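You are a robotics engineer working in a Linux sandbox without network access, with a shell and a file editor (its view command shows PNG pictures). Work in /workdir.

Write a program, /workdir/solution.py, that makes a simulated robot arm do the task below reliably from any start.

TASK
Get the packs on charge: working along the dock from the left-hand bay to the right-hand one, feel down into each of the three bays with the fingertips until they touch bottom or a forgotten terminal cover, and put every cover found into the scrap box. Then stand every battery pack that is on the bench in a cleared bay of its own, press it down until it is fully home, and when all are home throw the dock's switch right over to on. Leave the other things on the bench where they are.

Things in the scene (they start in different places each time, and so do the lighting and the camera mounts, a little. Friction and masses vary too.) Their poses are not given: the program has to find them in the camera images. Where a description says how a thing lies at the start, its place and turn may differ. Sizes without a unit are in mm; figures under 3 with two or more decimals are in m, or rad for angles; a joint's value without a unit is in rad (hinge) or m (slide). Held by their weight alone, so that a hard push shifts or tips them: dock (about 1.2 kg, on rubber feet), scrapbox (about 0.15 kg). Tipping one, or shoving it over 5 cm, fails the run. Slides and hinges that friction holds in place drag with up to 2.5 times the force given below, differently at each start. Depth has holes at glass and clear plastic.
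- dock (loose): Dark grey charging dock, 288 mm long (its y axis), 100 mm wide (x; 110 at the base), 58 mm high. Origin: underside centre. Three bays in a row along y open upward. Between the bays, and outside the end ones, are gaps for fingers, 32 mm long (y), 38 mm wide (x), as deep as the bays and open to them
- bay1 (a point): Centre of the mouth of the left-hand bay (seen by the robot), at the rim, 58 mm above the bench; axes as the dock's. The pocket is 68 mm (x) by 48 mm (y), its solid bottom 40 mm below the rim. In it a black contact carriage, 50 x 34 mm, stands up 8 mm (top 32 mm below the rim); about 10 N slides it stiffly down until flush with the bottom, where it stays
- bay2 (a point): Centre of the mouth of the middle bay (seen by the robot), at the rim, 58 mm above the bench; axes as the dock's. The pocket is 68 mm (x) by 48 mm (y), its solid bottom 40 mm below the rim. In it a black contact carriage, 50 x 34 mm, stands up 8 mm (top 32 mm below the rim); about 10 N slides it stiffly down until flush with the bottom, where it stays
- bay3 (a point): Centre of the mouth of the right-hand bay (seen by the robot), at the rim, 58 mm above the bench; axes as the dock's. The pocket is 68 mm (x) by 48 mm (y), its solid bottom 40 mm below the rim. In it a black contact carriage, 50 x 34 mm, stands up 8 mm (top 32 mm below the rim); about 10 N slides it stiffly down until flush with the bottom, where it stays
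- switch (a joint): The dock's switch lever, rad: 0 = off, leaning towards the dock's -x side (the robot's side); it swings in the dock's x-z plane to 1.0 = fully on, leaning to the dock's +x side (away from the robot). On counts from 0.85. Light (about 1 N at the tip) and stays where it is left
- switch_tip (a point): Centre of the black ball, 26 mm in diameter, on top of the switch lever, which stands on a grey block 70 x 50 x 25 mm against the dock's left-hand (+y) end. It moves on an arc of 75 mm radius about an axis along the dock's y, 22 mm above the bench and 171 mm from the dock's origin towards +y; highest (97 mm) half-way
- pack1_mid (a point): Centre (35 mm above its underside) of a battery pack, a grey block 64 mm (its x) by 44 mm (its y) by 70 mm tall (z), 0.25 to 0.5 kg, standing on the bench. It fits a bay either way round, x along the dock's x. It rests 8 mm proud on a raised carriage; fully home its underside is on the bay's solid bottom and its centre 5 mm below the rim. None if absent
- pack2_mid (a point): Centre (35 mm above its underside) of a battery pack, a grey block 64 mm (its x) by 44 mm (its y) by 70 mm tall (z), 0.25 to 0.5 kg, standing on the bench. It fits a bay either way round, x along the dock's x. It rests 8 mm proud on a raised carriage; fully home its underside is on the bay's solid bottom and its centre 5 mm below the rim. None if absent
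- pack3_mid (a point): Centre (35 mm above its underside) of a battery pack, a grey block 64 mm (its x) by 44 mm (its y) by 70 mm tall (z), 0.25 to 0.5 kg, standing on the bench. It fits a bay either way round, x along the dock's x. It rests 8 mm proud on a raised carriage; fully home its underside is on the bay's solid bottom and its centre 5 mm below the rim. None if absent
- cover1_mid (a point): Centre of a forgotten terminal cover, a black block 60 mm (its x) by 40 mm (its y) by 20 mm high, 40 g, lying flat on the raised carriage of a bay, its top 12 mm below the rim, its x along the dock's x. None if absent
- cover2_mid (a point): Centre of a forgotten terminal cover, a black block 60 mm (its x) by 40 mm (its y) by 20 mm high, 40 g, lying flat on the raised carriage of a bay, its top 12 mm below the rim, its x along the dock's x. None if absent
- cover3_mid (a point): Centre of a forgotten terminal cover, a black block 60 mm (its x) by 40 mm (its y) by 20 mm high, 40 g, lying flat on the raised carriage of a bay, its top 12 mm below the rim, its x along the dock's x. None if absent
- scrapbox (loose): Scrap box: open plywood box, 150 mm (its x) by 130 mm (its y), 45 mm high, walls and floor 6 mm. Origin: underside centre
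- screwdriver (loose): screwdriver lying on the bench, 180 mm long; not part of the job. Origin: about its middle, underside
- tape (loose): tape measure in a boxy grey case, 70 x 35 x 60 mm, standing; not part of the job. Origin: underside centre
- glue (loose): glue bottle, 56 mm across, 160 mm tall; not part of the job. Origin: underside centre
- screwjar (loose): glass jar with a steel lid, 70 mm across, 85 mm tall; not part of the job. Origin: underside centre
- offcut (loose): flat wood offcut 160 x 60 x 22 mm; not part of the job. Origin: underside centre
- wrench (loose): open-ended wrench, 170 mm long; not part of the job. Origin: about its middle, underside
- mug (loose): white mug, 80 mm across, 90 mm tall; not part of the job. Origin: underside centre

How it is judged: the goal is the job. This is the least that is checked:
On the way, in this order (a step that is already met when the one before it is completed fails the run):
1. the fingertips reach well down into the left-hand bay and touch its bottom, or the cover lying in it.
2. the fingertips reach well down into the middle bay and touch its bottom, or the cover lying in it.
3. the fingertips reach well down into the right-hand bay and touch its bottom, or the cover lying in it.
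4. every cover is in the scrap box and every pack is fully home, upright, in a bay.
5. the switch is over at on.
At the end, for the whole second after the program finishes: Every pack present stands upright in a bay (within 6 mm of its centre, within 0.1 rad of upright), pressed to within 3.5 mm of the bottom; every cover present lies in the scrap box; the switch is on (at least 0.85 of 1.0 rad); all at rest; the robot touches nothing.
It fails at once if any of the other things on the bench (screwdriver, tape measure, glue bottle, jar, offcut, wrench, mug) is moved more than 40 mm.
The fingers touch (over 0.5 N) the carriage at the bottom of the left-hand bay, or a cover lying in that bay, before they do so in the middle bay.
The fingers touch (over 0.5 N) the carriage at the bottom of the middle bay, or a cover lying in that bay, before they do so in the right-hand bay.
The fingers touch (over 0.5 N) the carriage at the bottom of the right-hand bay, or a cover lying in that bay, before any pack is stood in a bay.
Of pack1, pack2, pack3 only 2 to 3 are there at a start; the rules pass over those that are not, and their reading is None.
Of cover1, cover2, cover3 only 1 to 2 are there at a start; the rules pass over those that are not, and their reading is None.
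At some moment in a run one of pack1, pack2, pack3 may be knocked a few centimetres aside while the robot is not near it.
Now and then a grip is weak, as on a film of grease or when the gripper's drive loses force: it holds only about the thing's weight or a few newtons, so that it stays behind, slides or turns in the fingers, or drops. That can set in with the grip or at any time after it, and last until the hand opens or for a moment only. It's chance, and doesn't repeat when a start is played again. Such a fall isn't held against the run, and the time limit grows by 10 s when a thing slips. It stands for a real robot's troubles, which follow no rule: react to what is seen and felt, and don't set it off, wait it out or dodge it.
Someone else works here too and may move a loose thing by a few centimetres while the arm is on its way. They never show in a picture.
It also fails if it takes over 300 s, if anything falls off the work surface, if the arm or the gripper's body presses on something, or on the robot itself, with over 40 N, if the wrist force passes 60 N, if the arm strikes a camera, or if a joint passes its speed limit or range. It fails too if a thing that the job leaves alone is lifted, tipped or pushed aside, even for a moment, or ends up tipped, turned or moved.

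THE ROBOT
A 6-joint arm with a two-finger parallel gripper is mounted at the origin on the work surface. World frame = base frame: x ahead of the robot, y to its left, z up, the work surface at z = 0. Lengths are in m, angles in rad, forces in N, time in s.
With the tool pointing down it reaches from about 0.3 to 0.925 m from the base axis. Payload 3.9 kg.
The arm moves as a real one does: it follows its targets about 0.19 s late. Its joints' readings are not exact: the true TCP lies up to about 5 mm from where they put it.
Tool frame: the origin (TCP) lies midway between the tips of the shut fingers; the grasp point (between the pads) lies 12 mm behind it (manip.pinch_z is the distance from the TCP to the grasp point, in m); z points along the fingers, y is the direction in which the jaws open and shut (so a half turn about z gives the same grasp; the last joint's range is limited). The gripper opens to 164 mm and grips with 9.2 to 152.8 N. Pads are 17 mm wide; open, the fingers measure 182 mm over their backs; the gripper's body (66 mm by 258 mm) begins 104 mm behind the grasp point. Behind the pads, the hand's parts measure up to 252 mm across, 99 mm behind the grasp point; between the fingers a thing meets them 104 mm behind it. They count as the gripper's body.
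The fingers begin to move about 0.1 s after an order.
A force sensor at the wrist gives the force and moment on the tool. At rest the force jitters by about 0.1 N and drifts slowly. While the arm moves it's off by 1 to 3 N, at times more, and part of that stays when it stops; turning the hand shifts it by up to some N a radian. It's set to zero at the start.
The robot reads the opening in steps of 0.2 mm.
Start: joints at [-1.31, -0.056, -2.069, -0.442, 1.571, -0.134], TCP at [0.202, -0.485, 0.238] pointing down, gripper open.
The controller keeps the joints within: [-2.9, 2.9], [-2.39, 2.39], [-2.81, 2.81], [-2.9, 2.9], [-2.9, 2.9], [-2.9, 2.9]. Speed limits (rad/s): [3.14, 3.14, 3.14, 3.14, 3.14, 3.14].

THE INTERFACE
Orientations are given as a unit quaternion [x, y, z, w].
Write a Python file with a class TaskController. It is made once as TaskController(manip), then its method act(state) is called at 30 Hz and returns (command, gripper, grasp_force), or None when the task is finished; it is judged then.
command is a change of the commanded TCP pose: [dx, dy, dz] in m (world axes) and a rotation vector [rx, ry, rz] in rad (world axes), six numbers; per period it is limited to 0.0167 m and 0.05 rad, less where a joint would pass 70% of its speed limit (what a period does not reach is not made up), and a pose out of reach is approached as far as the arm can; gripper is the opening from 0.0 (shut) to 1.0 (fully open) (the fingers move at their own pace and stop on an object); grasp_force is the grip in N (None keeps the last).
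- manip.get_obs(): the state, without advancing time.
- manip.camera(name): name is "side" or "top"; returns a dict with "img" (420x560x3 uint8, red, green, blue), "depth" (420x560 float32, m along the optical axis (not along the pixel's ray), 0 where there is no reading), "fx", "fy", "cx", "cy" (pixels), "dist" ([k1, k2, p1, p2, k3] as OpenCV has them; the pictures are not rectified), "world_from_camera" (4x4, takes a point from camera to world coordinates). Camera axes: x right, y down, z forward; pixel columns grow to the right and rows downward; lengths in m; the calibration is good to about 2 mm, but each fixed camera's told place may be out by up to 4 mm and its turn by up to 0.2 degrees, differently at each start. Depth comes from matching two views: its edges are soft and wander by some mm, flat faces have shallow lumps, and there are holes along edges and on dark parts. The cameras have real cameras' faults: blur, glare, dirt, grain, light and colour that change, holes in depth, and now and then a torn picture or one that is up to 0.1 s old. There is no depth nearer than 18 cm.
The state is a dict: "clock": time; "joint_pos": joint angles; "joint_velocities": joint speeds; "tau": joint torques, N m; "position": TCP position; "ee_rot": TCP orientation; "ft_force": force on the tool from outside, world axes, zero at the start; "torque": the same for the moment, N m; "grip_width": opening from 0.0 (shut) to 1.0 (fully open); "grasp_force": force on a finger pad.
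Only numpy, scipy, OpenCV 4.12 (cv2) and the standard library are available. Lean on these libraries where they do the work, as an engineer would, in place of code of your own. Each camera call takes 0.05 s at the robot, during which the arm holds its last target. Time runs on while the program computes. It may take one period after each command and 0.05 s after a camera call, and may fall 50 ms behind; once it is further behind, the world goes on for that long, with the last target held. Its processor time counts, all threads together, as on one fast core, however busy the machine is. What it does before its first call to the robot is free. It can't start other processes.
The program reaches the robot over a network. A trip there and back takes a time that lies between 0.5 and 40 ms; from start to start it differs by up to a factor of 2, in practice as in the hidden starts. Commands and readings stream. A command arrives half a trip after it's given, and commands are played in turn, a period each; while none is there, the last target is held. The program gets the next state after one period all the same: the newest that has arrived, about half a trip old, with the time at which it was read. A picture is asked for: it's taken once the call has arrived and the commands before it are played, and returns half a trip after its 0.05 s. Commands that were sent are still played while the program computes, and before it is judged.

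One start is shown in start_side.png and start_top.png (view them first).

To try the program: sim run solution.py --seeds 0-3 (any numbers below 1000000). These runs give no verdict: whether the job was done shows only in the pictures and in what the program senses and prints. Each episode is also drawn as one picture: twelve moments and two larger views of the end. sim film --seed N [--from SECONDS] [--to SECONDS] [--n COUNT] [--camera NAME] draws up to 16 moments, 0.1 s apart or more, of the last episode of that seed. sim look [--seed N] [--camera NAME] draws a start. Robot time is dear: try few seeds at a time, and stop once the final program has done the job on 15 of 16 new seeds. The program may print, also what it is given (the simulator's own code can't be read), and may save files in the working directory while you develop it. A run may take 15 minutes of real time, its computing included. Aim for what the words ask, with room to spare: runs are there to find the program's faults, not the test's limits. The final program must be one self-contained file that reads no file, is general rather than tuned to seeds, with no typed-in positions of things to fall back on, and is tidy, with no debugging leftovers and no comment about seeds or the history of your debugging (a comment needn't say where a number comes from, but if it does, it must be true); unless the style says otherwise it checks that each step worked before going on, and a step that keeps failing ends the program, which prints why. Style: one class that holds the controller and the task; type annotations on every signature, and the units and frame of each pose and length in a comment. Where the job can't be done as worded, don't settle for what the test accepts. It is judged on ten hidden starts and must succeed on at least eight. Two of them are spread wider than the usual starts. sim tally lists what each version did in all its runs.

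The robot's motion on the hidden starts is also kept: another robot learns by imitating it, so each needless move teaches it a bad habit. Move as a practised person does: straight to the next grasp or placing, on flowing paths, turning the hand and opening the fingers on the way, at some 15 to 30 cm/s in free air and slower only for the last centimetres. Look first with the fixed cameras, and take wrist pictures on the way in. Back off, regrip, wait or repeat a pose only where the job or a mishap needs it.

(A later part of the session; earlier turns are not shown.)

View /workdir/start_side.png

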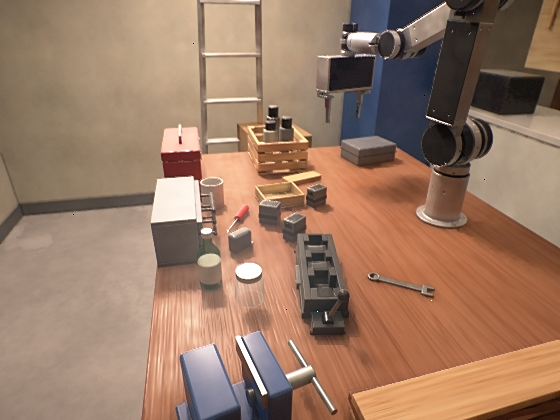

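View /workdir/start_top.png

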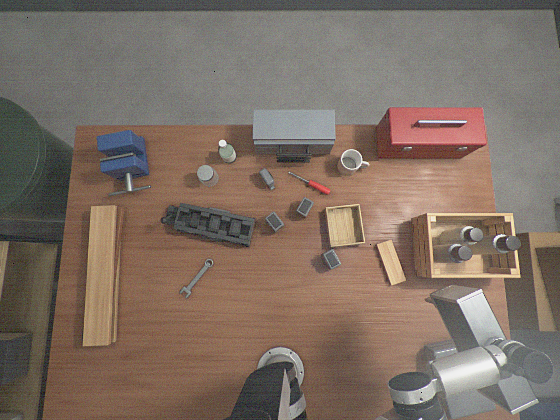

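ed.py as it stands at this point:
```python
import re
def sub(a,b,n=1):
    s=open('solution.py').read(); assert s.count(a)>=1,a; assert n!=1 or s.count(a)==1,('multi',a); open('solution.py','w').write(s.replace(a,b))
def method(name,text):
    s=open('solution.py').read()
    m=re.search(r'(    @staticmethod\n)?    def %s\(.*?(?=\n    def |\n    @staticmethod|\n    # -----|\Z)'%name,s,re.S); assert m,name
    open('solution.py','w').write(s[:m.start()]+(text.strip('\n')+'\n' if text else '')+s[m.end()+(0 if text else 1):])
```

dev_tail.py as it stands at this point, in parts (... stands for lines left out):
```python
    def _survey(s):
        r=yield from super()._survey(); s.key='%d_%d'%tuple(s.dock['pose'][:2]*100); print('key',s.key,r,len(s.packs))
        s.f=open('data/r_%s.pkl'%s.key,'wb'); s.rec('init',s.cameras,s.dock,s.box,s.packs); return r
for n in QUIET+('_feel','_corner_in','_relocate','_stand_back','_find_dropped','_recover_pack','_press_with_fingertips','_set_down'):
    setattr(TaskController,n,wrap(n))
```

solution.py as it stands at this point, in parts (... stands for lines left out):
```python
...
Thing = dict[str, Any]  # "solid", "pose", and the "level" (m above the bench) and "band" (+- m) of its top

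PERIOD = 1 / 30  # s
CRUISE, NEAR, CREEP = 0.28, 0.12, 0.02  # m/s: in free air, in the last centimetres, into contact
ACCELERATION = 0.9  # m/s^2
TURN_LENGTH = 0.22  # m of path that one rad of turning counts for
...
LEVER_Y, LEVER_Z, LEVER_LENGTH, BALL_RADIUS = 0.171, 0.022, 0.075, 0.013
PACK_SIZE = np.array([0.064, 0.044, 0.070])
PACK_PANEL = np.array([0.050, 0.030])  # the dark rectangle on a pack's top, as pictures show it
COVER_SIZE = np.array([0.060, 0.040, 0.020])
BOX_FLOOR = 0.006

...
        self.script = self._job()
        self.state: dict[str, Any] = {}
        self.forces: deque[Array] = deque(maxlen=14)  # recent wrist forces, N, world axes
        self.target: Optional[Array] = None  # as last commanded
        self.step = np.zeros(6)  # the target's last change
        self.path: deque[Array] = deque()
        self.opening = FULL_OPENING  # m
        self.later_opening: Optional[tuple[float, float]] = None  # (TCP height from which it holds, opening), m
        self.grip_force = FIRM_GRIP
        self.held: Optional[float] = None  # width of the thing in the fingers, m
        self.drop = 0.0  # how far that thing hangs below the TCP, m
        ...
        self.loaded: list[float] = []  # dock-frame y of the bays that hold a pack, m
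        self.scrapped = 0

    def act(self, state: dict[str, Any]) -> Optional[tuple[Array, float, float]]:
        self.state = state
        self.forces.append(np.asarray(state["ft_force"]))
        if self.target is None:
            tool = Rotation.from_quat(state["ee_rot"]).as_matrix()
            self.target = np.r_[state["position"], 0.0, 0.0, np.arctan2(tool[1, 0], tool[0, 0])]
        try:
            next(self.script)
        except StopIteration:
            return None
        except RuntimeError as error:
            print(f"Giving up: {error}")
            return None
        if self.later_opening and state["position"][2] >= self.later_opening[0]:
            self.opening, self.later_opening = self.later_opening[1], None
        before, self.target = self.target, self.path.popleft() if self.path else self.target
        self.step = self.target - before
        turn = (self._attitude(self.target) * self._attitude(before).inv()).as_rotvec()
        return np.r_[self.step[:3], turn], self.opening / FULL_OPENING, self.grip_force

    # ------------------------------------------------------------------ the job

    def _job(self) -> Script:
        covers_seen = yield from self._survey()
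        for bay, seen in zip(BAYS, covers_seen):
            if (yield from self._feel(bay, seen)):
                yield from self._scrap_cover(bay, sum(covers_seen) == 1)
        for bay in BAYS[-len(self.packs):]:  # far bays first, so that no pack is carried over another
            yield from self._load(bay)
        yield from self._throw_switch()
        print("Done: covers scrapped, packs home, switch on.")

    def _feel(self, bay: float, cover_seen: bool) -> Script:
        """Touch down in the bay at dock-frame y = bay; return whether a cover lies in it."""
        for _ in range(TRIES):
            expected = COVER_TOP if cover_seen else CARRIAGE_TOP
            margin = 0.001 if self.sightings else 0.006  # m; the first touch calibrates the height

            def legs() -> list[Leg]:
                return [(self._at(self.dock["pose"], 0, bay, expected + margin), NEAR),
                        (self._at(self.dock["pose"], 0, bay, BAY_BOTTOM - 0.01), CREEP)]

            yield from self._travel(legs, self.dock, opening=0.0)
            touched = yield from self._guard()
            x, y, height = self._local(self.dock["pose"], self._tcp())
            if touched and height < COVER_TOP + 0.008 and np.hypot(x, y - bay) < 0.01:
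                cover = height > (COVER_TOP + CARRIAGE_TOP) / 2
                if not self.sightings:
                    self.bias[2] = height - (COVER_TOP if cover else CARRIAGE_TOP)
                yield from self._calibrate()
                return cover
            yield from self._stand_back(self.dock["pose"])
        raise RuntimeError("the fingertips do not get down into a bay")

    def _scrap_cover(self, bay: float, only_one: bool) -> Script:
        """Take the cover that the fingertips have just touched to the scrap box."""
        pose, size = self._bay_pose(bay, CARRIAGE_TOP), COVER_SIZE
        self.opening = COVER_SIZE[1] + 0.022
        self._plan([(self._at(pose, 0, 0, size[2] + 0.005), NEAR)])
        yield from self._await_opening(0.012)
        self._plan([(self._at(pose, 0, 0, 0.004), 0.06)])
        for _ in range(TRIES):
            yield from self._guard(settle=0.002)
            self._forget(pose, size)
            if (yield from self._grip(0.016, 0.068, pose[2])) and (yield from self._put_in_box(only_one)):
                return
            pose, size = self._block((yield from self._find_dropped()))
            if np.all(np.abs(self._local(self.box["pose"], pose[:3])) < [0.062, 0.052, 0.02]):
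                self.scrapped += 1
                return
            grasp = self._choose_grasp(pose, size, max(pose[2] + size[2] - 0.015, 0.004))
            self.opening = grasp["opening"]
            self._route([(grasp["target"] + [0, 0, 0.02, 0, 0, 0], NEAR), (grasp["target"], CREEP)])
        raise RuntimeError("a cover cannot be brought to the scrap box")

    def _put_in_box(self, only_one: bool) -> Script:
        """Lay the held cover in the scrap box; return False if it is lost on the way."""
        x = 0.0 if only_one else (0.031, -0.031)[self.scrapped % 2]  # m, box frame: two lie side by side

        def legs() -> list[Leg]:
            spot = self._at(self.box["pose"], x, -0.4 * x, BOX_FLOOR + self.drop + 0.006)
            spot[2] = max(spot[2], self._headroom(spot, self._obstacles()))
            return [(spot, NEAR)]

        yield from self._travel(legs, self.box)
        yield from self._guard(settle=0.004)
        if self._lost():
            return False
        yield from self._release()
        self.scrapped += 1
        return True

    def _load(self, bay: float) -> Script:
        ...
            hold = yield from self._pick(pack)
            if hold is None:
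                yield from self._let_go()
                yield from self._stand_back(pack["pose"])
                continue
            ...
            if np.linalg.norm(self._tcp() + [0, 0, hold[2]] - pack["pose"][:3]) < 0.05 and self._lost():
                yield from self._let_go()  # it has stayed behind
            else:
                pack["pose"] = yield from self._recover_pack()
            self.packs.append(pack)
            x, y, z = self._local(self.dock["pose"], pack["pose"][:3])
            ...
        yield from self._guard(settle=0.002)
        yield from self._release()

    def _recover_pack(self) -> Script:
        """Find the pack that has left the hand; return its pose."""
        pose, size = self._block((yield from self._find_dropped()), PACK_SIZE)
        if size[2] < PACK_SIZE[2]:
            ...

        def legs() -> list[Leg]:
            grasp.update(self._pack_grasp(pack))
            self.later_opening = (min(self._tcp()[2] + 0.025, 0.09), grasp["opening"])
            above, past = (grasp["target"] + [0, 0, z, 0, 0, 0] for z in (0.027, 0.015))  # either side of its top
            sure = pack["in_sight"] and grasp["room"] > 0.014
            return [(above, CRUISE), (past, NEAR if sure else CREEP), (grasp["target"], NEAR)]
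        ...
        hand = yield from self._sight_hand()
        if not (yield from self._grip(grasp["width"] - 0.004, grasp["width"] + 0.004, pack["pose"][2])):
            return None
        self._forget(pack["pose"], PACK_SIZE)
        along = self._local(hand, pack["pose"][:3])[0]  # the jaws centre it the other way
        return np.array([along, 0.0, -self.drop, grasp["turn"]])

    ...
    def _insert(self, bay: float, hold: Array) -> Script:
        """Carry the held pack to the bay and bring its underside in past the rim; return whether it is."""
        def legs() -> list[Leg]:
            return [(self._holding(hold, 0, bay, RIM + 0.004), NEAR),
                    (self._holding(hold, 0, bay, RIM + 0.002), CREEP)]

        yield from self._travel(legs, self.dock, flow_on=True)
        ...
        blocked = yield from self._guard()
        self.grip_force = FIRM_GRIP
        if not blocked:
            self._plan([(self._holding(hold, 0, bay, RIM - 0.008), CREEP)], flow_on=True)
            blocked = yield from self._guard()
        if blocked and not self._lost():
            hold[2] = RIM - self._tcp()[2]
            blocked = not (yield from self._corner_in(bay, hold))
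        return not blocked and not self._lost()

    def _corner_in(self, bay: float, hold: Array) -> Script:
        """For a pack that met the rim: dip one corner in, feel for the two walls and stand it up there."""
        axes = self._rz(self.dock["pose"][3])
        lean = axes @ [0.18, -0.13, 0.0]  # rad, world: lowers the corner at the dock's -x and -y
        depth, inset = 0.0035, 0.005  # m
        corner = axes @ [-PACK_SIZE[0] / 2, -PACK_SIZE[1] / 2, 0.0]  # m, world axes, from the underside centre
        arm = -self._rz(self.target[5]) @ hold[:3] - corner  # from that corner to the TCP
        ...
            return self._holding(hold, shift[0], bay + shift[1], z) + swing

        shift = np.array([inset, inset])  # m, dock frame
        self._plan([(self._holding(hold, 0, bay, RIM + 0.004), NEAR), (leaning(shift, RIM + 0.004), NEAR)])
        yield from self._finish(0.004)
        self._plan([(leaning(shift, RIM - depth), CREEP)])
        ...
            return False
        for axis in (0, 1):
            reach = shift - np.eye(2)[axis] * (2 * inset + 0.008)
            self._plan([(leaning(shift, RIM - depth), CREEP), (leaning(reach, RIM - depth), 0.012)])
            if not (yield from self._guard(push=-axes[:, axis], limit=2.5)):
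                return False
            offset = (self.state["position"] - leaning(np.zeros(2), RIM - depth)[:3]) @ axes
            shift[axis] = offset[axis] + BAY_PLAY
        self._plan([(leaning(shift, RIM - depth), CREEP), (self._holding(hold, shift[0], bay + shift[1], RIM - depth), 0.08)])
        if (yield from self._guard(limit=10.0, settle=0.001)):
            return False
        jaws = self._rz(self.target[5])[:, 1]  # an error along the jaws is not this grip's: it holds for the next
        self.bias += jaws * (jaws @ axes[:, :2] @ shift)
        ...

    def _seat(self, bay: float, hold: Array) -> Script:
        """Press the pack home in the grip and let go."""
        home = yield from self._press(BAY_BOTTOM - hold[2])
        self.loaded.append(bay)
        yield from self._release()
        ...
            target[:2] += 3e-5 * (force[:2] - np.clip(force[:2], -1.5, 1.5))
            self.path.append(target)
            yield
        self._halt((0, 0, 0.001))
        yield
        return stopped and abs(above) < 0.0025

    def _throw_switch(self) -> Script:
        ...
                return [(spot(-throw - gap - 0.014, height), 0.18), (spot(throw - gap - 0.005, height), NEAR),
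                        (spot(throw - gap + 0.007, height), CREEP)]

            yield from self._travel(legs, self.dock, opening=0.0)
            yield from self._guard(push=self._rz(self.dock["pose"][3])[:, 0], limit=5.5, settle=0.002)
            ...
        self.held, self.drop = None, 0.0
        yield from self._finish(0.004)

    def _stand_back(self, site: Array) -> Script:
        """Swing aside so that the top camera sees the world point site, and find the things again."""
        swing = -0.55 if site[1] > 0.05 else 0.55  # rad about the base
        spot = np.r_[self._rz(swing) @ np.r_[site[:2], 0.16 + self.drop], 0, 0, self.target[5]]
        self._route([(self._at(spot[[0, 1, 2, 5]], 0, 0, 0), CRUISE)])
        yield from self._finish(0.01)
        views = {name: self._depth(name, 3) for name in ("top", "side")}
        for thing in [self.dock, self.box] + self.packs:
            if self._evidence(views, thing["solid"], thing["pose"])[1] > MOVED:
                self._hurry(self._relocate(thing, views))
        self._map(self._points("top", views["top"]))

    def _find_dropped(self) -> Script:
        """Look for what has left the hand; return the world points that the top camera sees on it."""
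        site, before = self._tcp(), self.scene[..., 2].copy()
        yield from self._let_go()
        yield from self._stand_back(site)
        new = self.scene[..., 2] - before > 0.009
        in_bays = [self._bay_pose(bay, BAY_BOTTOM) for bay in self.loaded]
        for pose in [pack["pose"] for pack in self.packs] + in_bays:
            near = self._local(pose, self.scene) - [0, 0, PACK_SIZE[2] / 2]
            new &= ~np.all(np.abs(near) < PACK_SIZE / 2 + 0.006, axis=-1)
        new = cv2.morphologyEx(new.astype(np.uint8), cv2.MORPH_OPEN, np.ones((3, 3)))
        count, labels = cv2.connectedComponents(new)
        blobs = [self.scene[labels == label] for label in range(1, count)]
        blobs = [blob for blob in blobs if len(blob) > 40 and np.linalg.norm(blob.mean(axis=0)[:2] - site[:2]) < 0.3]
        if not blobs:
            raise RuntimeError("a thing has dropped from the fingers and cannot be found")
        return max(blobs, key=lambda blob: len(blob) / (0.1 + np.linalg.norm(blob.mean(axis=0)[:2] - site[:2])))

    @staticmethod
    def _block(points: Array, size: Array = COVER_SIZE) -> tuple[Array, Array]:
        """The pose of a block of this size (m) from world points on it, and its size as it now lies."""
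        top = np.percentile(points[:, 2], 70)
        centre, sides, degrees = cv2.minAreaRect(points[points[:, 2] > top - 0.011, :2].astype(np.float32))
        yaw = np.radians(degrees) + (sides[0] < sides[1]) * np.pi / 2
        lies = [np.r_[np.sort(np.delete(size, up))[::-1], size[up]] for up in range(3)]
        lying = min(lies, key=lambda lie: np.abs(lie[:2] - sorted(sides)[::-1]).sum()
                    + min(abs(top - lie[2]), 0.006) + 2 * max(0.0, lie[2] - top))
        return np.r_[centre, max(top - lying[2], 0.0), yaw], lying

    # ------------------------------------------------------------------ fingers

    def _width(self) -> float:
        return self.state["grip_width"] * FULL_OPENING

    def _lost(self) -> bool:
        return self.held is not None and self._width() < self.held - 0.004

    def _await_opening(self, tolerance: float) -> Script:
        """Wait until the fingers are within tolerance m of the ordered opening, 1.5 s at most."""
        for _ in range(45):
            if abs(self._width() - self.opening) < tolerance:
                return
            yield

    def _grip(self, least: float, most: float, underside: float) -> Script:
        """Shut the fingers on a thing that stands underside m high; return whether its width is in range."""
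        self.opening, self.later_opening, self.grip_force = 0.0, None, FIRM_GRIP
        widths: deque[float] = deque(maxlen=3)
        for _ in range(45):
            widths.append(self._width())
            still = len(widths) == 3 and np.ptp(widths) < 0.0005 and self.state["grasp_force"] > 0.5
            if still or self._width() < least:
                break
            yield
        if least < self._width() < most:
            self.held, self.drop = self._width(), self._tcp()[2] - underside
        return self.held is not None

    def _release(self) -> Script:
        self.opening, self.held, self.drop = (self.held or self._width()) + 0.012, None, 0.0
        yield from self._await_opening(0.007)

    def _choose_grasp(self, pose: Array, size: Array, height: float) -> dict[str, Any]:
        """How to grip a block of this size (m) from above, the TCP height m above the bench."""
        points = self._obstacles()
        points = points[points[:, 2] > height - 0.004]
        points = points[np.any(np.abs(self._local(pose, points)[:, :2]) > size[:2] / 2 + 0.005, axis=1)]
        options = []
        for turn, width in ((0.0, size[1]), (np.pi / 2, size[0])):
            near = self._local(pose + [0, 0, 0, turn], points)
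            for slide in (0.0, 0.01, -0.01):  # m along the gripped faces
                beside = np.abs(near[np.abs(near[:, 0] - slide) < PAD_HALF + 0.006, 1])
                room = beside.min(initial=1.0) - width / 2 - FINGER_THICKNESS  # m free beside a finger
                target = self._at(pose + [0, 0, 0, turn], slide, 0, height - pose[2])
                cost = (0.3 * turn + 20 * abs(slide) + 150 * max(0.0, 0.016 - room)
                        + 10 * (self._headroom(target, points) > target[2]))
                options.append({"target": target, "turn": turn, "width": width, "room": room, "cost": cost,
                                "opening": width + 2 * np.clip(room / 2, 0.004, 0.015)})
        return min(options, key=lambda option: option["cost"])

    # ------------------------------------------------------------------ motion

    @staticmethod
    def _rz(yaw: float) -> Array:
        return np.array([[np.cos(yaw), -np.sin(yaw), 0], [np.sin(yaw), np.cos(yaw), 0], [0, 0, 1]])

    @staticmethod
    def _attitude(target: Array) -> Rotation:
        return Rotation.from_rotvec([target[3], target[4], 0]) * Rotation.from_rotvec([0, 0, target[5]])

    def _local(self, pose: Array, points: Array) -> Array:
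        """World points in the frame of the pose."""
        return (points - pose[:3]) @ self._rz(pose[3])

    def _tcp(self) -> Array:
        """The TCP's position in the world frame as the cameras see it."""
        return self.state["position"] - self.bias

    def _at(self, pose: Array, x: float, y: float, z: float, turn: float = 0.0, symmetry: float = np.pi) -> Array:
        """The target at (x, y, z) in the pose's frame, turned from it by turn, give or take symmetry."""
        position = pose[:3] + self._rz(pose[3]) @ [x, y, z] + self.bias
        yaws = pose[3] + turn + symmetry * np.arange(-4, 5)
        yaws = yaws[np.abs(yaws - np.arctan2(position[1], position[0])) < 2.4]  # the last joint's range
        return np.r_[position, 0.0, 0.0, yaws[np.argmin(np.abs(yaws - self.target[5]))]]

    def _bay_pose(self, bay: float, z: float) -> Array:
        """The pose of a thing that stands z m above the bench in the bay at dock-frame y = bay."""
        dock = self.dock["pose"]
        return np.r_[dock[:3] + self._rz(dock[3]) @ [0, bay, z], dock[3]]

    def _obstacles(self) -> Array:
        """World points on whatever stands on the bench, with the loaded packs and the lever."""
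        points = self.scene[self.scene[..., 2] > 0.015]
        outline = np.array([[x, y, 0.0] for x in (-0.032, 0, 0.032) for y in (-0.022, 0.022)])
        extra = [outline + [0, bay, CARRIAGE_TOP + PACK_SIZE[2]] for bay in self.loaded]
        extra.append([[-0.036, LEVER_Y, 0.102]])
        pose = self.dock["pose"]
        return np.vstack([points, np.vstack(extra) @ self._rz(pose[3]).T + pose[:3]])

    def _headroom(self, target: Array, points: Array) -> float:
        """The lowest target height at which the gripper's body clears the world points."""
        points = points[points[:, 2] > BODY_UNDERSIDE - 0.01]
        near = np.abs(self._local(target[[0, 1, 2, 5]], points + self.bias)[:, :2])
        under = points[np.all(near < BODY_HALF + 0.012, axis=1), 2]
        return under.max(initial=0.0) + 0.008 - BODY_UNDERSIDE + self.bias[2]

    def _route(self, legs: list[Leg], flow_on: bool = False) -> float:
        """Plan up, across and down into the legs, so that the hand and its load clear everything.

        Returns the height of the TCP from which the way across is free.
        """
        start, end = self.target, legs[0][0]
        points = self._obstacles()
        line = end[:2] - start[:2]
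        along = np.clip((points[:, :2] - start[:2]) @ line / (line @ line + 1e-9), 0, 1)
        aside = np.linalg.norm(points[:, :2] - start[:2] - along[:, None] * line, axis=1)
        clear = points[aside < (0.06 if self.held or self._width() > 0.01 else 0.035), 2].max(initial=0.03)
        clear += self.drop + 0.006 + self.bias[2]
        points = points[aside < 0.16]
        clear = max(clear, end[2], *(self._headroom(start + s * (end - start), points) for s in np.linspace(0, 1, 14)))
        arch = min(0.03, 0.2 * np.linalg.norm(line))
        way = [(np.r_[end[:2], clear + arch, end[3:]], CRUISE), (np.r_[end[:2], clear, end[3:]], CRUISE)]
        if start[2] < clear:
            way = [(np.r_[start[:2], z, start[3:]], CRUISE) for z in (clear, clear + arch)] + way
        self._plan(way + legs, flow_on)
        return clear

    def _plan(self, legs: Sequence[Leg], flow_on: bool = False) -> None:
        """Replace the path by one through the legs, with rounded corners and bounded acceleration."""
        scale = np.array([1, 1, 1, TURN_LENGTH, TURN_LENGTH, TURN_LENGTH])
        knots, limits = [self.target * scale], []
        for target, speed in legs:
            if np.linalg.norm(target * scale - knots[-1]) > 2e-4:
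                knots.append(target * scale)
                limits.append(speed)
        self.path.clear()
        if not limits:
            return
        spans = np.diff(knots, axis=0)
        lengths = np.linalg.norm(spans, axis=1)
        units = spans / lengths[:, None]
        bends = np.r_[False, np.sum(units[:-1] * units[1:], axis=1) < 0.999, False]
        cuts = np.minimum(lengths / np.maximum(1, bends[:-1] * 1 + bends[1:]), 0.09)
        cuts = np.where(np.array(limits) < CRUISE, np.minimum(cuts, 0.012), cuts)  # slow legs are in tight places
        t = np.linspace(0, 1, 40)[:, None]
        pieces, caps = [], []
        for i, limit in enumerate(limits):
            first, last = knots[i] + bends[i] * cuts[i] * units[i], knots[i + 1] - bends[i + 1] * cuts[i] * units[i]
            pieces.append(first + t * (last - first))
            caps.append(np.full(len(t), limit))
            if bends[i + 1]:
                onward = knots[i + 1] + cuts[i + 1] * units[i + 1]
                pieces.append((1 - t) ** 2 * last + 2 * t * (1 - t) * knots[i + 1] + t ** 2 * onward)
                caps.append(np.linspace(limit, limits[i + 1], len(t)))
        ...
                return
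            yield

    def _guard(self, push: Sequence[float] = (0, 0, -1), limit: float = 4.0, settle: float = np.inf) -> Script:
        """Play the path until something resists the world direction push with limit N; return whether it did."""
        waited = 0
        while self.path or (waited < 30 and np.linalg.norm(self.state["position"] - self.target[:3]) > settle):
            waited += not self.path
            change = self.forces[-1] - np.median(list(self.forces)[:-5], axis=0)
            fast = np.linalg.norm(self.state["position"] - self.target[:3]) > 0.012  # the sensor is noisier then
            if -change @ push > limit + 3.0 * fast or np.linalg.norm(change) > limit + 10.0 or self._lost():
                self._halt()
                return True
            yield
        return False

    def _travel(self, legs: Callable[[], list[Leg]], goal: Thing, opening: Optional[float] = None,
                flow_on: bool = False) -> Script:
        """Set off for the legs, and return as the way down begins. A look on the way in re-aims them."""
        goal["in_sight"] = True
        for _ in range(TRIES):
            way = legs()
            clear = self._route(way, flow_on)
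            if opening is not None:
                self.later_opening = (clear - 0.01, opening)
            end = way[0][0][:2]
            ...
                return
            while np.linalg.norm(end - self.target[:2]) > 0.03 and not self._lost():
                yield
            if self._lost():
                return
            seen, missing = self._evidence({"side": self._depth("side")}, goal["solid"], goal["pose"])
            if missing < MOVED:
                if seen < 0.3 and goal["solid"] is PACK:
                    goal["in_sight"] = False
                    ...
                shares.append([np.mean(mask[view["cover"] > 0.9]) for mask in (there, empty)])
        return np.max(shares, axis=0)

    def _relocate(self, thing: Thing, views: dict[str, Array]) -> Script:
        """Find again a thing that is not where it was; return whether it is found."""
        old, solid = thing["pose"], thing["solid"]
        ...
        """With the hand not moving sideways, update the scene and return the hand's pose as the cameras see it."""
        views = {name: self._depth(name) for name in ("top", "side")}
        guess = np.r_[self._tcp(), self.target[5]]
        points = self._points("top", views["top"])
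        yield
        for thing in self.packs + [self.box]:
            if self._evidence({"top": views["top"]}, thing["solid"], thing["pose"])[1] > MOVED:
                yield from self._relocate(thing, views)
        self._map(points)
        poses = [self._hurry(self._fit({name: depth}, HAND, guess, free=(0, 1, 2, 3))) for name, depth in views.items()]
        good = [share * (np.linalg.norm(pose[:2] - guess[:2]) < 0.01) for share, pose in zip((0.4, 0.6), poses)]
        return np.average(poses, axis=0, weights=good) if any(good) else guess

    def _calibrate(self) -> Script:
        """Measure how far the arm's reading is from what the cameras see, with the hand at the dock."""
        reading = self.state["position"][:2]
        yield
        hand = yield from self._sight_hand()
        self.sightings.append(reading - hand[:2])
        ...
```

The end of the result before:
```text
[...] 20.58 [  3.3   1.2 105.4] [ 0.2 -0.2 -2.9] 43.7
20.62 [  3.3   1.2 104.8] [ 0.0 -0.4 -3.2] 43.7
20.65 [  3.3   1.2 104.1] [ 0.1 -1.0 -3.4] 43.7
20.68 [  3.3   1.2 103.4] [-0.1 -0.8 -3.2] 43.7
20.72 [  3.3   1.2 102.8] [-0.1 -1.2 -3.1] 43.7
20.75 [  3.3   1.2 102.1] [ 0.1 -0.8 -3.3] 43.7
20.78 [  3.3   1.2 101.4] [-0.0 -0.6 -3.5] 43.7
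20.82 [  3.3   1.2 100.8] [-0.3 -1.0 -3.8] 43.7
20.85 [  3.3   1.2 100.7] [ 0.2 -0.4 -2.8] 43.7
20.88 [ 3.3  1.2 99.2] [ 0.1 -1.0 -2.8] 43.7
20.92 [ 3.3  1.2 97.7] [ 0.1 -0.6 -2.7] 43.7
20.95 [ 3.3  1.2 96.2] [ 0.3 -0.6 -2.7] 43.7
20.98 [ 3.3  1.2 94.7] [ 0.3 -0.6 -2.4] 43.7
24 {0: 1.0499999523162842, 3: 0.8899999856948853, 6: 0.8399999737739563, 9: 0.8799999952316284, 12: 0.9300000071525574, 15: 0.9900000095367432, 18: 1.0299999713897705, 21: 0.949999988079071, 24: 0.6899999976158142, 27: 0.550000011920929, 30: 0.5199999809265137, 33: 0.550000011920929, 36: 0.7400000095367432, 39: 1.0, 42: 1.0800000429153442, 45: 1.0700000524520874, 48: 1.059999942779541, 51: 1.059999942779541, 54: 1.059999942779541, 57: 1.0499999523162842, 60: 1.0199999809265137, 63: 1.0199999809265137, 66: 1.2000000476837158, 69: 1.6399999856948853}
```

```bash
cd /workdir; cat > e3.py <<'E'
from ed import *
sub("0.28, 0.12, 0.02  #","0.28, 0.12, 0.015  #")
sub('''        self.later_opening: Optional[tuple[float, float]] = None  # (TCP height from which it holds, opening), m
''','''        self.next_opening: Optional[float] = None  # m, ordered once the TCP has risen to free_height
        self.free_height = 0.0  # m, base frame
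''')
sub('''        self.target: Optional''','''        self.deaf_until = 0.0  # s; the force is not recorded while the hand comes off a contact
        self.contact = np.zeros(3)  # the TCP at the last contact, m, world
        self.target: Optional''')
method('act','''
    def act(self, state: dict[str, Any]) -> Optional[tuple[Array, float, float]]:
        self.state = state
        if state["clock"] >= self.deaf_until:
            self.forces.append(np.asarray(state["ft_force"]))
        if self.target is None:
            self.target = self._as_target(state["position"], self._hand_axes())
        try:
            next(self.script)
        except StopIteration:
            return None
        except RuntimeError as error:
            print(f"Giving up: {error}")
            return None
        if self.next_opening is not None and state["position"][2] >= self.free_height:
            self.opening, self.next_opening = self.next_opening, None
        self.step = self.path[0] - self.target if self.path else np.zeros(6)
        excess = max(np.linalg.norm(self.step[:3]) / 0.016, np.linalg.norm(self.step[3:]) / 0.048)
        if excess > 1:  # the controller would cut the step short and not make it up
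            self.step /= excess
        elif self.path:
            self.path.popleft()
        before, self.target = self.target, self.target + self.step
        turn = (self._attitude(self.target) * self._attitude(before).inv()).as_rotvec()
        return np.r_[self.step[:3], turn], self.opening / FULL_OPENING, self.grip_force
''')
sub('''        for bay in BAYS[-len(self.packs):]:  # far bays first, so that no pack is carried over another
            yield from self._load(bay)
''','''        while self.packs:
            yield from self._load(min(self.packs, key=lambda pack: self._pack_grasp(pack)["cost"]))
''')
method('_feel','''
    def _feel(self, bay: float, cover_seen: bool) -> Script:
        """Touch down in the bay at dock-frame y = bay; return whether a cover lies in it."""
        def legs() -> list[Leg]:
            margin = 0.001 if self.sightings else 0.007  # m; the first touch calibrates the height
            self.next_opening = 0.0
            return [(self._at(self.dock["pose"], 0, bay, (COVER_TOP if cover_seen else CARRIAGE_TOP) + margin), NEAR),
                    (self._at(self.dock["pose"], 0, bay, BAY_BOTTOM - 0.01), 0.02)]

        for _ in range(TRIES):
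            yield from self._travel(legs, self.dock)
            touched = yield from self._guard()
            x, y, height = self._local(self.dock["pose"], self.contact)
            if touched and height < COVER_TOP + 0.009 and np.hypot(x, y - bay) < 0.01:
                cover = height > (COVER_TOP + CARRIAGE_TOP) / 2
                if not self.sightings:
                    self.bias[2] = height - (COVER_TOP if cover else CARRIAGE_TOP)
                yield from self._calibrate()
                return cover
            yield from self._stand_back(self.dock["pose"])
        raise RuntimeError("the fingertips do not get down into a bay")
''')
method('_scrap_cover','''
    def _scrap_cover(self, bay: float, only_one: bool) -> Script:
        """Take the cover that the fingertips have just touched to the scrap box."""
        pose, size, in_bay = self._bay_pose(bay, CARRIAGE_TOP), COVER_SIZE, True
        self._plan([(self._at(pose, 0, 0, size[2] + 0.005), NEAR)])
        for _ in range(TRIES):
            if in_bay:
                self.opening = size[1] + 0.022
                yield from self._await_opening(0.012)
                self._plan([(self._at(pose, 0, 0, size[2] + 0.005), NEAR), (self._at(pose, 0, 0, 0.003), 0.06)])
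            yield from self._guard(settle=0.002)
            self._forget(pose, size)
            if (yield from self._grip(0.016, 0.068, pose[2])) and (yield from self._put_in_box(only_one)):
                return
            if in_bay and self._stayed_behind(pose):
                yield from self._let_go()
                continue
            pose, size = self._lie_of_cover((yield from self._find_dropped()))
            if np.all(np.abs(self._local(self.box["pose"], pose[:3])) < [0.062, 0.052, 0.02]):
                self.scrapped += 1
                return
            grasp = self._choose_grasp(pose, size, max(pose[2] + size[2] - 0.015, 0.004))
            self.opening, in_bay = grasp["opening"], False
            self._route([(grasp["target"] + [0, 0, 0.018, 0, 0, 0], NEAR), (grasp["target"], CREEP)])
        raise RuntimeError("a cover cannot be brought to the scrap box")
''')
sub('''        if self._lost():
            return False
        yield from self._release()''','''        if self._lost():
            return False
        if np.any(np.abs(self._local(self.box["pose"], self._tcp())[:2]) > 0.045):
            raise RuntimeError("the hand has met something on its way to the scrap box")
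        yield from self._release()''')
method('_load','''
    def _load(self, pack: Thing) -> Script:
        """Stand the pack in a free bay and press it home."""
        free = [bay for bay in BAYS if bay not in self.loaded]
        bay = free[-len(self.packs)]  # far bays first, so that no pack is carried over another
        spot = pack["pose"]
        for _ in range(TRIES + 2):
            hold = yield from self._pick(pack)
            self.packs = [other for other in self.packs if other is not pack]
            self._forget(pack["pose"], PACK_SIZE)
            if hold is not None and (yield from self._insert(bay, hold)):
                yield from self._seat(bay, hold)
                return
            if self._stayed_behind(pack["pose"]):
                yield from self._let_go()
            else:
                if hold is not None and not self._lost():  # it will not go in as it is held
                    yield from self._set_down(self._at(spot, 0, 0, -hold[2], hold[3]))
                pack["pose"] = yield from self._recover_pack(pack, spot)
            x, y, z = self._local(self.dock["pose"], pack["pose"][:3])
            for landing in free:
                if np.hypot(x, y - landing) < 0.008 and z < RIM - 0.02:  # it has fallen into a bay
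                    self.loaded.append(landing)
                    yield from self._press_with_fingertips(landing)
                    return
            self.packs.append(pack)
        raise RuntimeError("a pack cannot be brought into a bay")
''')
method('_set_down',''); method('_recover_pack','')
sub('''            self.later_opening = (min(self._tcp()[2] + 0.025, 0.09), grasp["opening"])
''','''            self.next_opening = grasp["opening"]
''')
sub('''        self._forget(pack["pose"], PACK_SIZE)
        along''','''        along''')
sub('''RIM + 0.004), NEAR),
                    (self._holding(hold, 0, bay, RIM + 0.002), CREEP)]''','''RIM + 0.005), NEAR),
                    (self._holding(hold, 0, bay, RIM + 0.003), CREEP)]''')
sub("RIM - 0.008), CREEP)], flow_on","RIM - 0.005), 0.013)], flow_on")
sub('''        if blocked and not self._lost():
            hold[2] = RIM - self._tcp()[2]
''','''        if blocked and not self._lost() and self.contact[2] + hold[2] < RIM + 0.025:
            hold[2], self.drop = RIM - self.contact[2], self.contact[2] - RIM
''')
sub("[0.18, -0.13, 0.0]","[0.2, -0.15, 0.0]"); sub("depth, inset = 0.0035","depth, inset = 0.004")
sub('''            self._plan([(leaning(shift, RIM - depth), CREEP), (leaning(reach, RIM - depth), 0.012)])
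''','''            self._plan([(leaning(reach, RIM - depth), 0.012)])
''')
sub('''            offset = (self.state["position"] - leaning(np.zeros(2), RIM - depth)[:3]) @ axes
            shift[axis] = offset[axis] + BAY_PLAY
        self._plan([(leaning(shift, RIM - depth), CREEP), (self._holding(hold, shift[0], bay + shift[1], RIM - depth), 0.08)])
        if (yield from self._guard(limit=10.0, settle=0.001)):
''','''            shift[axis] = (self.contact + self.bias - leaning(np.zeros(2), RIM)[:3]) @ axes[:, axis] + BAY_PLAY
            self._plan([(leaning(shift, RIM - depth), NEAR)])
            yield from self._finish(0.001)
        self._plan([(self._holding(hold, shift[0], bay + shift[1], RIM - depth), 0.07)])
        if (yield from self._guard(limit=6.0, settle=0.001)):
''')
sub('''            home = yield from self._press(BAY''' if 0 else '''        self._halt((0, 0, 0.001))
        yield
''','''        yield from self._back_off(np.array([0, 0, 0.0015]), rest)
''')
sub('''            def legs() -> list[Leg]:
                return [(spot(''','''            def legs() -> list[Leg]:
                self.next_opening = 0.0
                return [(spot(''')
sub("self.dock, opening=0.0)","self.dock)")
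method('_let_go','''
    def _stayed_behind(self, pose: Array) -> bool:
        """Whether the fingers have slid off the thing at the pose as they rose."""
        return self._lost() and np.linalg.norm(self._tcp() - [0, 0, self.drop] - pose[:3]) < 0.035

    def _let_go(self) -> Script:
        """Stop, and open the fingers clear of whatever they held or met."""
        self.path.clear()
        self.opening = self.held + 0.024 if self._lost() else max(self.opening, self._width() + 0.008)
        self.held, self.drop, self.next_opening = None, 0.0, None
        yield from self._await_opening(0.006)

    def _set_down(self, target: Array) -> Script:
        """Stand the held pack on the bench, which it should reach at about the target, and let go."""
        self._route([(target + [0, 0, 0.02, 0, 0, 0], NEAR), (target - [0, 0, 0.015, 0, 0, 0], CREEP)])
        yield from self._guard(settle=0.002)
        if self.state["position"][2] > target[2] + 0.03 and not self._lost():
            raise RuntimeError("the held pack has met something on its way back to the bench")
        if not self._lost():
            yield from self._release()
''')
method('_stand_back','''
    def _stand_back(self, site: Array) -> Script:
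        """Swing aside so that the top camera sees the world point site, and look the things over."""
        swing = -0.55 if site[1] > 0.05 else 0.55  # rad about the base
        spot = np.r_[self._rz(swing) @ np.r_[site[:2], 0.16 + self.drop], self.target[5]]
        self._route([(self._at(spot, 0, 0, 0), CRUISE)])
        yield from self._finish(0.003)
        if np.linalg.norm(self.state["position"] - self.target[:3]) > 0.003:  # a move was beyond the arm's reach
            self.target = self._as_target(self.state["position"], self._hand_axes())
        depth = self._depth("top", 3)
        yield from self._review(depth)
        return depth
''')
method('_find_dropped','''
    def _find_dropped(self) -> Script:
        """Look for what has left the hand; return the world points that the top camera sees on it."""
        site, before = self._tcp(), self.scene.copy()
        yield from self._let_go()
        yield from self._stand_back(site)
        new = self.scene[..., 2] - before[..., 2] > 0.009
        known = [(thing["solid"], thing["pose"]) for thing in [self.dock, self.box] + self.packs]
        for solid, pose in known + [(PACK, self._bay_pose(bay, BAY_BOTTOM)) for bay in self.loaded]:
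            near = self._local(pose, self.scene[new])[:, None]
            new[new] = ~np.any(np.all((near > solid[:, :3] - 0.004) & (near < solid[:, 3:] + 0.004), axis=2), axis=1)
        count, labels = cv2.connectedComponents(cv2.morphologyEx(new.astype(np.uint8), cv2.MORPH_OPEN, np.ones((3, 3))))
        blobs = [labels == label for label in range(1, count)]
        blobs = [blob for blob in blobs if blob.sum() > 40 and np.linalg.norm(self.scene[blob][0, :2] - site[:2]) < 0.3]
        if not blobs:
            raise RuntimeError("a thing has left the fingers and cannot be found")
        blob = max(blobs, key=lambda b: b.sum() / (0.1 + np.linalg.norm(self.scene[b].mean(axis=0)[:2] - site[:2])))
        points = self.scene[blob]
        rim = cv2.dilate(blob.astype(np.uint8), np.ones((5, 5))) > 0
        self.scene[rim] = before[rim]  # it is about to be taken away again
        return points
''')
method('_block','''
    @staticmethod
    def _lie_of_cover(points: Array) -> tuple[Array, Array]:
        """A dropped cover's pose from world points on it, and its size (m) along that pose's axes."""
        top = np.percentile(points[:, 2], 70)
        centre, sides, degrees = cv2.minAreaRect(points[points[:, 2] > top - 0.011, :2].astype(np.float32))
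        yaw = np.radians(degrees) + (sides[0] < sides[1]) * np.pi / 2
        size = min((np.r_[np.delete(COVER_SIZE, up), COVER_SIZE[up]] for up in range(3)),
                   key=lambda lie: np.abs(lie[:2] - sorted(sides)[::-1]).sum() + 2 * max(0.0, lie[2] - top))
        return np.r_[centre, max(top - size[2], 0.0), yaw], size

    def _lie_of_pack(self, points: Array) -> tuple[Array, Array]:
        """A dropped pack's centre (m, world) and axes, from the size and the markings of its upper face."""
        triples = points[np.random.default_rng(0).integers(len(points), size=(300, 3))].astype(float)
        normals = np.cross(triples[:, 1] - triples[:, 0], triples[:, 2] - triples[:, 0])
        normals /= np.linalg.norm(normals, axis=1, keepdims=True) + 1e-12
        inliers = np.abs(normals @ points.T - np.sum(normals * triples[:, 0], axis=1, keepdims=True)) < 0.003
        face = points[inliers[np.argmax(inliers.sum(axis=1) * (np.abs(normals[:, 2]) > 0.6))]]
        middle = face.mean(axis=0)
        normal = np.linalg.svd(face - middle, full_matrices=False)[2][2]
        frame = Rotation.align_vectors([normal * np.sign(normal[2])], [[0, 0, 1]])[0].as_matrix()
        flat = (points - middle) @ frame
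        centre, sides, degrees = cv2.minAreaRect(flat[flat[:, 2] > -0.006, :2].astype(np.float32))
        middle, frame = middle + frame[:, :2] @ centre, frame @ self._rz(np.radians(degrees))
        grid = np.stack(np.meshgrid(*[np.linspace(-0.45, 0.45, 16) * side for side in sides]), axis=-1).reshape(-1, 2)
        spots = middle + grid @ frame[:, :2].T
        grey = self._brightness("top", spots)
        options = []
        for turn in Rotation.create_group("O").as_matrix():
            extent, axes = np.abs(turn) @ PACK_SIZE, frame @ turn
            centre = middle - frame[:, 2] * extent[2] / 2
            x, y, z = np.abs((spots - centre) @ axes + [0, 0, PACK_SIZE[2] / 2]).T
            if turn[2, 2] > 0.5:
                dark = (x < PACK_PANEL[0] / 2) & (y < PACK_PANEL[1] / 2)
            else:
                dark = (z > PACK_BAND[0]) & (z < PACK_BAND[1])
            likeness = -np.corrcoef(dark, grey)[0, 1] if 0 < dark.sum() < len(dark) else 0.0
            options.append((likeness - np.abs(extent[:2] - sides).sum() / 0.03, centre, axes))
        return max(options, key=lambda option: option[0])[1:]

    def _recover_pack(self, pack: Thing, spot: Array) -> Script:
        """Find the pack that has left the hand, stand it up at the free pose spot if need be; return its pose."""
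        for _ in range(TRIES):
            centre, axes = self._lie_of_pack((yield from self._find_dropped()))
            if axes[2, 2] > np.cos(0.14):
                underside = centre[2] - PACK_SIZE[2] / 2
                pose = np.r_[centre[:2], underside * (underside > 0.004), np.arctan2(axes[1, 0], axes[0, 0])]
                return self._sharpen(self._hurry(self._fit({"top": self._depth("top")}, pack["solid"], pose)))
            if axes[2, 2] < -0.6:
                raise RuntimeError("a dropped pack has landed upside down")
            yield from self._stand_up(centre, axes, spot)
        raise RuntimeError("a dropped pack cannot be stood up")

    def _stand_up(self, centre: Array, axes: Array, spot: Array) -> Script:
        """Grip a fallen pack with the hand leaning towards its top, turn it upright and stand it on the spot."""
        points, up, reach = self._obstacles(), axes[:, 2], PACK_GRIP_HEIGHT - PACK_SIZE[2] / 2
        options = []
        for index in (0, 1):
            jaws, opening = axes[:, index], PACK_SIZE[index] + 0.022
            if abs(jaws[2]) > 0.75:
                continue
            vertical = np.cross(jaws, np.cross([0, 0, 1], jaws))
            fall = np.arctan2(np.cross(vertical, up) @ jaws, vertical @ up)  # rad about the jaws' direction
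            for share in (1.0, 0.5) if abs(fall) < 0.6 else (0.5, 0.35, 0.65):
                back = Rotation.from_rotvec(jaws * fall * (share - 1)).apply(up)
                hand = np.column_stack([np.cross(jaws, back), jaws, back])
                target = self._as_target(centre + reach * up + self.bias, hand)
                options.append((self._awkwardness(target, opening, points), target, index, opening))
        _, grasp, index, opening = min(options, key=lambda option: option[0])
        back = np.r_[self._attitude(grasp).apply([0, 0, 1]), 0, 0, 0]
        self.opening = opening
        self._route([(grasp + 0.08 * back + [0, 0, 0.03, 0, 0, 0], CRUISE), (grasp + 0.04 * back, NEAR), (grasp, 0.025)])
        blocked = yield from self._guard(push=-back[:3], settle=0.002)
        if blocked or not (yield from self._grip(PACK_SIZE[index] - 0.005, PACK_SIZE[index] + 0.005, centre[2] - 0.05)):
            return
        self._plan([(grasp + 0.04 * back, 0.06), (grasp + 0.04 * back + [0, 0, 0.06, 0, 0, 0], NEAR)])
        yield from self._finish(0.01)
        upright = (Rotation.align_vectors([[0, 0, 1]], [up])[0] * self._attitude(grasp)).as_matrix()
        place = np.r_[spot[:2], PACK_GRIP_HEIGHT] + self.bias
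        targets = [self._as_target(place, self._rz(yaw) @ upright) for yaw in np.arange(-6, 6) * np.pi / 6]
        yield from self._set_down(min(targets, key=lambda target: self._awkwardness(target, opening, points)))

    def _awkwardness(self, target: Array, opening: float, points: Array) -> float:
        """A cost for a leaning hand: world points inside it, a wrist too near or too far, and much turning."""
        x, y, z = np.abs(self._attitude(target).inv().apply(points + self.bias - target[:3]) - [0, 0, 0.15]).T
        body = (x < BODY_HALF[0] + 0.01) & (y < BODY_HALF[1] + 0.01) & (z < 0.055)
        fingers = (x < PAD_HALF + 0.003) & (np.abs(y - opening / 2 - FINGER_THICKNESS / 2) < 0.007) & (z < 0.152)
        wrist = np.linalg.norm((target[:3] + self._attitude(target).apply([0, 0, 0.35]))[:2])
        return float(np.sum(body | fingers) + 100 * max(0.0, abs(wrist - 0.58) - 0.15)
                     + 2 * np.linalg.norm(target[3:5]) + np.linalg.norm(target[3:] - self.target[3:]))
''')
sub("COVER_SIZE = np","PACK_BAND = (0.023, 0.036)  # heights of the dark band round its sides\nCOVER_SIZE = np")
sub("self.opening, self.later_opening, self.grip_force","self.opening, self.next_opening, self.grip_force")
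method('_release','''
    def _release(self) -> Script:
        """Open the fingers off the held thing, and look the bench over while they move."""
        self.opening, self.held, self.drop = self.held + 0.012, None, 0.0
        yield
        yield from self._review(self._depth("top"))
        yield from self._await_opening(0.007)
''')
sub('''    def _local(''','''    def _hand_axes(self) -> Array:
        """The hand's axes as the arm reads them, z pointing back from the fingertips."""
        return Rotation.from_quat(self.state["ee_rot"]).as_matrix() * [1, -1, -1]

    def _as_target(self, position: Array, axes: Array) -> Array:
        """The target with the TCP at the position (m, base frame) and the hand along the axes, or half turned."""
        lean = Rotation.align_vectors([axes[:, 2]], [[0, 0, 1]])[0]
        x, y, _ = lean.inv().apply(axes[:, 0])
        yaw = np.arctan2(y, x) if self.target is None else self._nearest_yaw(np.arctan2(y, x), position)
        return np.r_[position, lean.as_rotvec()[:2], yaw]

    def _nearest_yaw(self, yaw: float, position: Array, symmetry: float = np.pi) -> float:
        """Of the hand's equivalent yaws at the position, the one that takes the least turning."""
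        yaws = yaw + symmetry * np.arange(-5, 6)
        yaws = yaws[np.abs(yaws - np.arctan2(position[1], position[0])) < 2.4]  # the last joint's range
        return yaws[np.argmin(np.abs(yaws - self.target[5]))]

    def _local(''')
sub('''        yaws = pose[3] + turn + symmetry * np.arange(-4, 5)
        yaws = yaws[np.abs(yaws - np.arctan2(position[1], position[0])) < 2.4]  # the last joint's range
        return np.r_[position, 0.0, 0.0, yaws[np.argmin(np.abs(yaws - self.target[5]))]]''','''        return np.r_[position, 0.0, 0.0, self._nearest_yaw(pose[3] + turn, position, symmetry)]''')
sub('''flow_on: bool = False) -> float:
        """Plan up, across and down into the legs, so that the hand and its load clear everything.

        Returns the height of the TCP from which the way across is free.
        """''','''flow_on: bool = False) -> None:
        """Plan up, across and down into the legs, so that the hand and its load clear everything."""''')
sub('''        self._plan(way + legs, flow_on)
        return clear
''','''        self.free_height = clear - 0.01
        self._plan(way + legs, flow_on)
''')
sub('''bounded acceleration."""''','''bounded acceleration.

        With flow_on it ends at speed, for the next move to take up.
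        """''')
method('_halt','''
    def _back_off(self, shift: Array, rest: Array) -> Script:
        """Come off a contact at once by a world shift (m); rest is the wrist force without the contact."""
        self.contact = self._tcp()
        self.path.clear()
        self.path.append(np.r_[self.state["position"] + shift, self.target[3:]])
        self.forces.extend([rest] * self.forces.maxlen)
        self.deaf_until = self.state["clock"] + 0.3
        while self.path:
            yield
        self.step[:] = 0
''')
method('_guard','''
    def _guard(self, push: Sequence[float] = (0, 0, -1), limit: float = 4.0, settle: float = np.inf) -> Script:
        """Play the path, until the arm is within settle m of its end; return whether it is cut short.

        It is cut short when something resists the world direction push with limit N, or the load is lost.
        """
        waited = 0
        while self.path or (waited < 30 and np.linalg.norm(self.state["position"] - self.target[:3]) > settle):
            waited += not self.path
            rest = np.median(list(self.forces)[:-4], axis=0)
            change = self.forces[-1] - rest
            fast = np.linalg.norm(self.state["position"] - self.target[:3]) > 0.012  # the sensor is noisier then
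            if self._lost():
                self.path.clear()
                return True
            if -change @ push > limit + 3.0 * fast or np.linalg.norm(change) > limit + 10.0:
                yield from self._back_off(-0.002 * np.asarray(push), rest)
                return True
            yield
        return False
''')
method('_travel','''
    def _travel(self, legs: Callable[[], list[Leg]], goal: Thing, flow_on: bool = False) -> Script:
        """Set off for the legs, and return as the way down begins. A look on the way in re-aims them."""
        goal["in_sight"] = True
        for _ in range(TRIES):
            way = legs()
            self._route(way, flow_on)
            end = way[0][0][:2]
            if goal is self.dock and np.linalg.norm(end - self.target[:2]) < 0.1:
                return
            while np.linalg.norm(end - self.target[:2]) > 0.03 and not self._lost():
                yield
            if self._lost():
                return
            seen, moved = self._check({"side": self._depth("side")}, goal)
            if not moved:
                if seen < 0.3 and goal["solid"] is PACK:
                    goal["in_sight"] = False
                    self._route(legs(), flow_on)
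                return
            self.path.clear()
            yield
            views = {name: self._depth(name, 2) for name in ("top", "side")}
            if self._check(views, goal)[1] and not self._hurry(self._relocate(goal, views)):
                yield from self._stand_back(goal["pose"])
        raise RuntimeError("a thing is not where it was and cannot be found again")
''')
sub('''    def _relocate(''','''    def _check(self, views: dict[str, Array], thing: Thing) -> tuple[float, bool]:
        """The share of the thing that is seen in its place, and whether it has been moved."""
        seen, missing = self._evidence(views, thing["solid"], thing["pose"])
        if missing < MOVED and thing["solid"] is PACK:  # a shift along the line of sight uncovers little
            pose = self._hurry(self._fit(views, PACK, thing["pose"]))
            shifted = np.linalg.norm(pose[:2] - thing["pose"][:2]) > 0.006
            return seen, bool(shifted and self._evidence(views, PACK, pose)[0] > max(seen + 0.1, 0.3))
        return seen, bool(missing > MOVED)

    def _review(self, depth: Array) -> Script:
        """Bring the things' poses and the scene up to date with a depth picture from the top camera."""
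        for thing in [self.dock, self.box] + self.packs:
            if self._evidence({"top": depth}, thing["solid"], thing["pose"])[1] > MOVED:
                views = {name: self._depth(name, 2) for name in ("top", "side")}  # one picture may be torn
                depth = views["top"]
                if self._evidence(views, thing["solid"], thing["pose"])[1] > MOVED:
                    yield from self._relocate(thing, views)
        self._map(self._points("top", depth))

    def _relocate(''')
sub('''        points = self._points("top", views["top"])
        yield
        for thing in self.packs + [self.box]:
            if self._evidence({"top": views["top"]}, thing["solid"], thing["pose"])[1] > MOVED:
                yield from self._relocate(thing, views)
        self._map(points)
''','''        yield from self._review(views["top"])
        yield
''')
sub('''        reading = self.state["position"][:2]
        yield
''','''        reading = self.state["position"][:2]
''')
sub('''    def _calibrate(''','''    def _calibrate(''')
E
python e3.py; sed -i "s/'_press_with_fingertips','_set_down'/'_press_with_fingertips','_set_down','_stand_up'/" dev_tail.py; cat solution.py dev_tail.py > dev.py; sim run dev.py --seeds 4-8 | grep -v drawn
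```

```text
seed 4: ran (34.77 s, 0.49 s of it while the program computed)
  peaks (forces smoothed over 0.04 s; joint_speed as a share of its limit): {'wrist_N': 36.59, 'joint_speed': 0.25}
  printed:
    key 60_12 [False, False, True] 2
     20.2- 22.3 _press_with_fingertips  tcp [ 0.9  0.1 88.3] w 0.4 bias [4.  0.  3.3]
    Done: covers scrapped, packs home, switch on.
seed 5: ran (40.35 s, 0.49 s of it while the program computed)
  peaks (forces smoothed over 0.04 s; joint_speed as a share of its limit): {'wrist_N': 21.14, 'joint_speed': 0.29}
  printed:
    key 53_22 [True, False, False] 2
     20.3- 25.3 _corner_in True tcp [ -0.8  -0.5 109.9] w 43.4 bias [3.1 1.8 3.1]
    Done: covers scrapped, packs home, switch on.
seed 6: ran (42.93 s, 0.49 s of it while the program computed)
  peaks (forces smoothed over 0.04 s; joint_speed as a share of its limit): {'wrist_N': 24.62, 'joint_speed': 0.3}; upsets: ['pack2 knocked at 21.8 s']
  printed:
    key 54_24 [False, True, True] 2
     17.1- 17.5 _put_in_box False tcp [ -1.  -80.5  49.6] w 31.1 bias [ 4.6 -3.2  3.2]
     22.4- 22.9 _relocate True tcp [ -12.6 -523.1   15.9] w 51.5 bias [ 4.6 -3.2  3.2]
    Done: covers scrapped, packs home, switch on.
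seed 7: ran (44.7 s, 0.49 s of it while the program computed)
  peaks (forces smoothed over 0.04 s; joint_speed as a share of its limit): {'wrist_N': 43.01, 'joint_speed': 0.38}; upsets: ['pack2 knocked at 40.5 s']
  printed:
    key 50_18 [False, True, False] 3
     29.5- 31.5 _press_with_fingertips  tcp [ 0.7  0.1 88.5] w 0.4 bias [7.5 0.7 2.8]
    Done: covers scrapped, packs home, switch on.
seed 8: ran (32.64 s, 0.53 s of it while the program computed)
  peaks (forces smoothed over 0.04 s; joint_speed as a share of its limit): {'wrist_N': 32.33, 'joint_speed': 0.31}; upsets: ['pack1 was moved 16 mm at 11.1 s', 'pack2 knocked at 17.2 s']
  printed:
    key 41_15 [False, False, True] 2
     14.0- 14.0 _relocate True tcp [  55.5 -367.6  107.7] w 73.9 bias [0.5 1.1 2.3]
     20.1- 20.6 _relocate True tcp [ 0.5 -0.2 67.5] w 55.8 bias [0.5 1.1 2.3]
    Done: covers scrapped, packs home, switch on.
5 run
```

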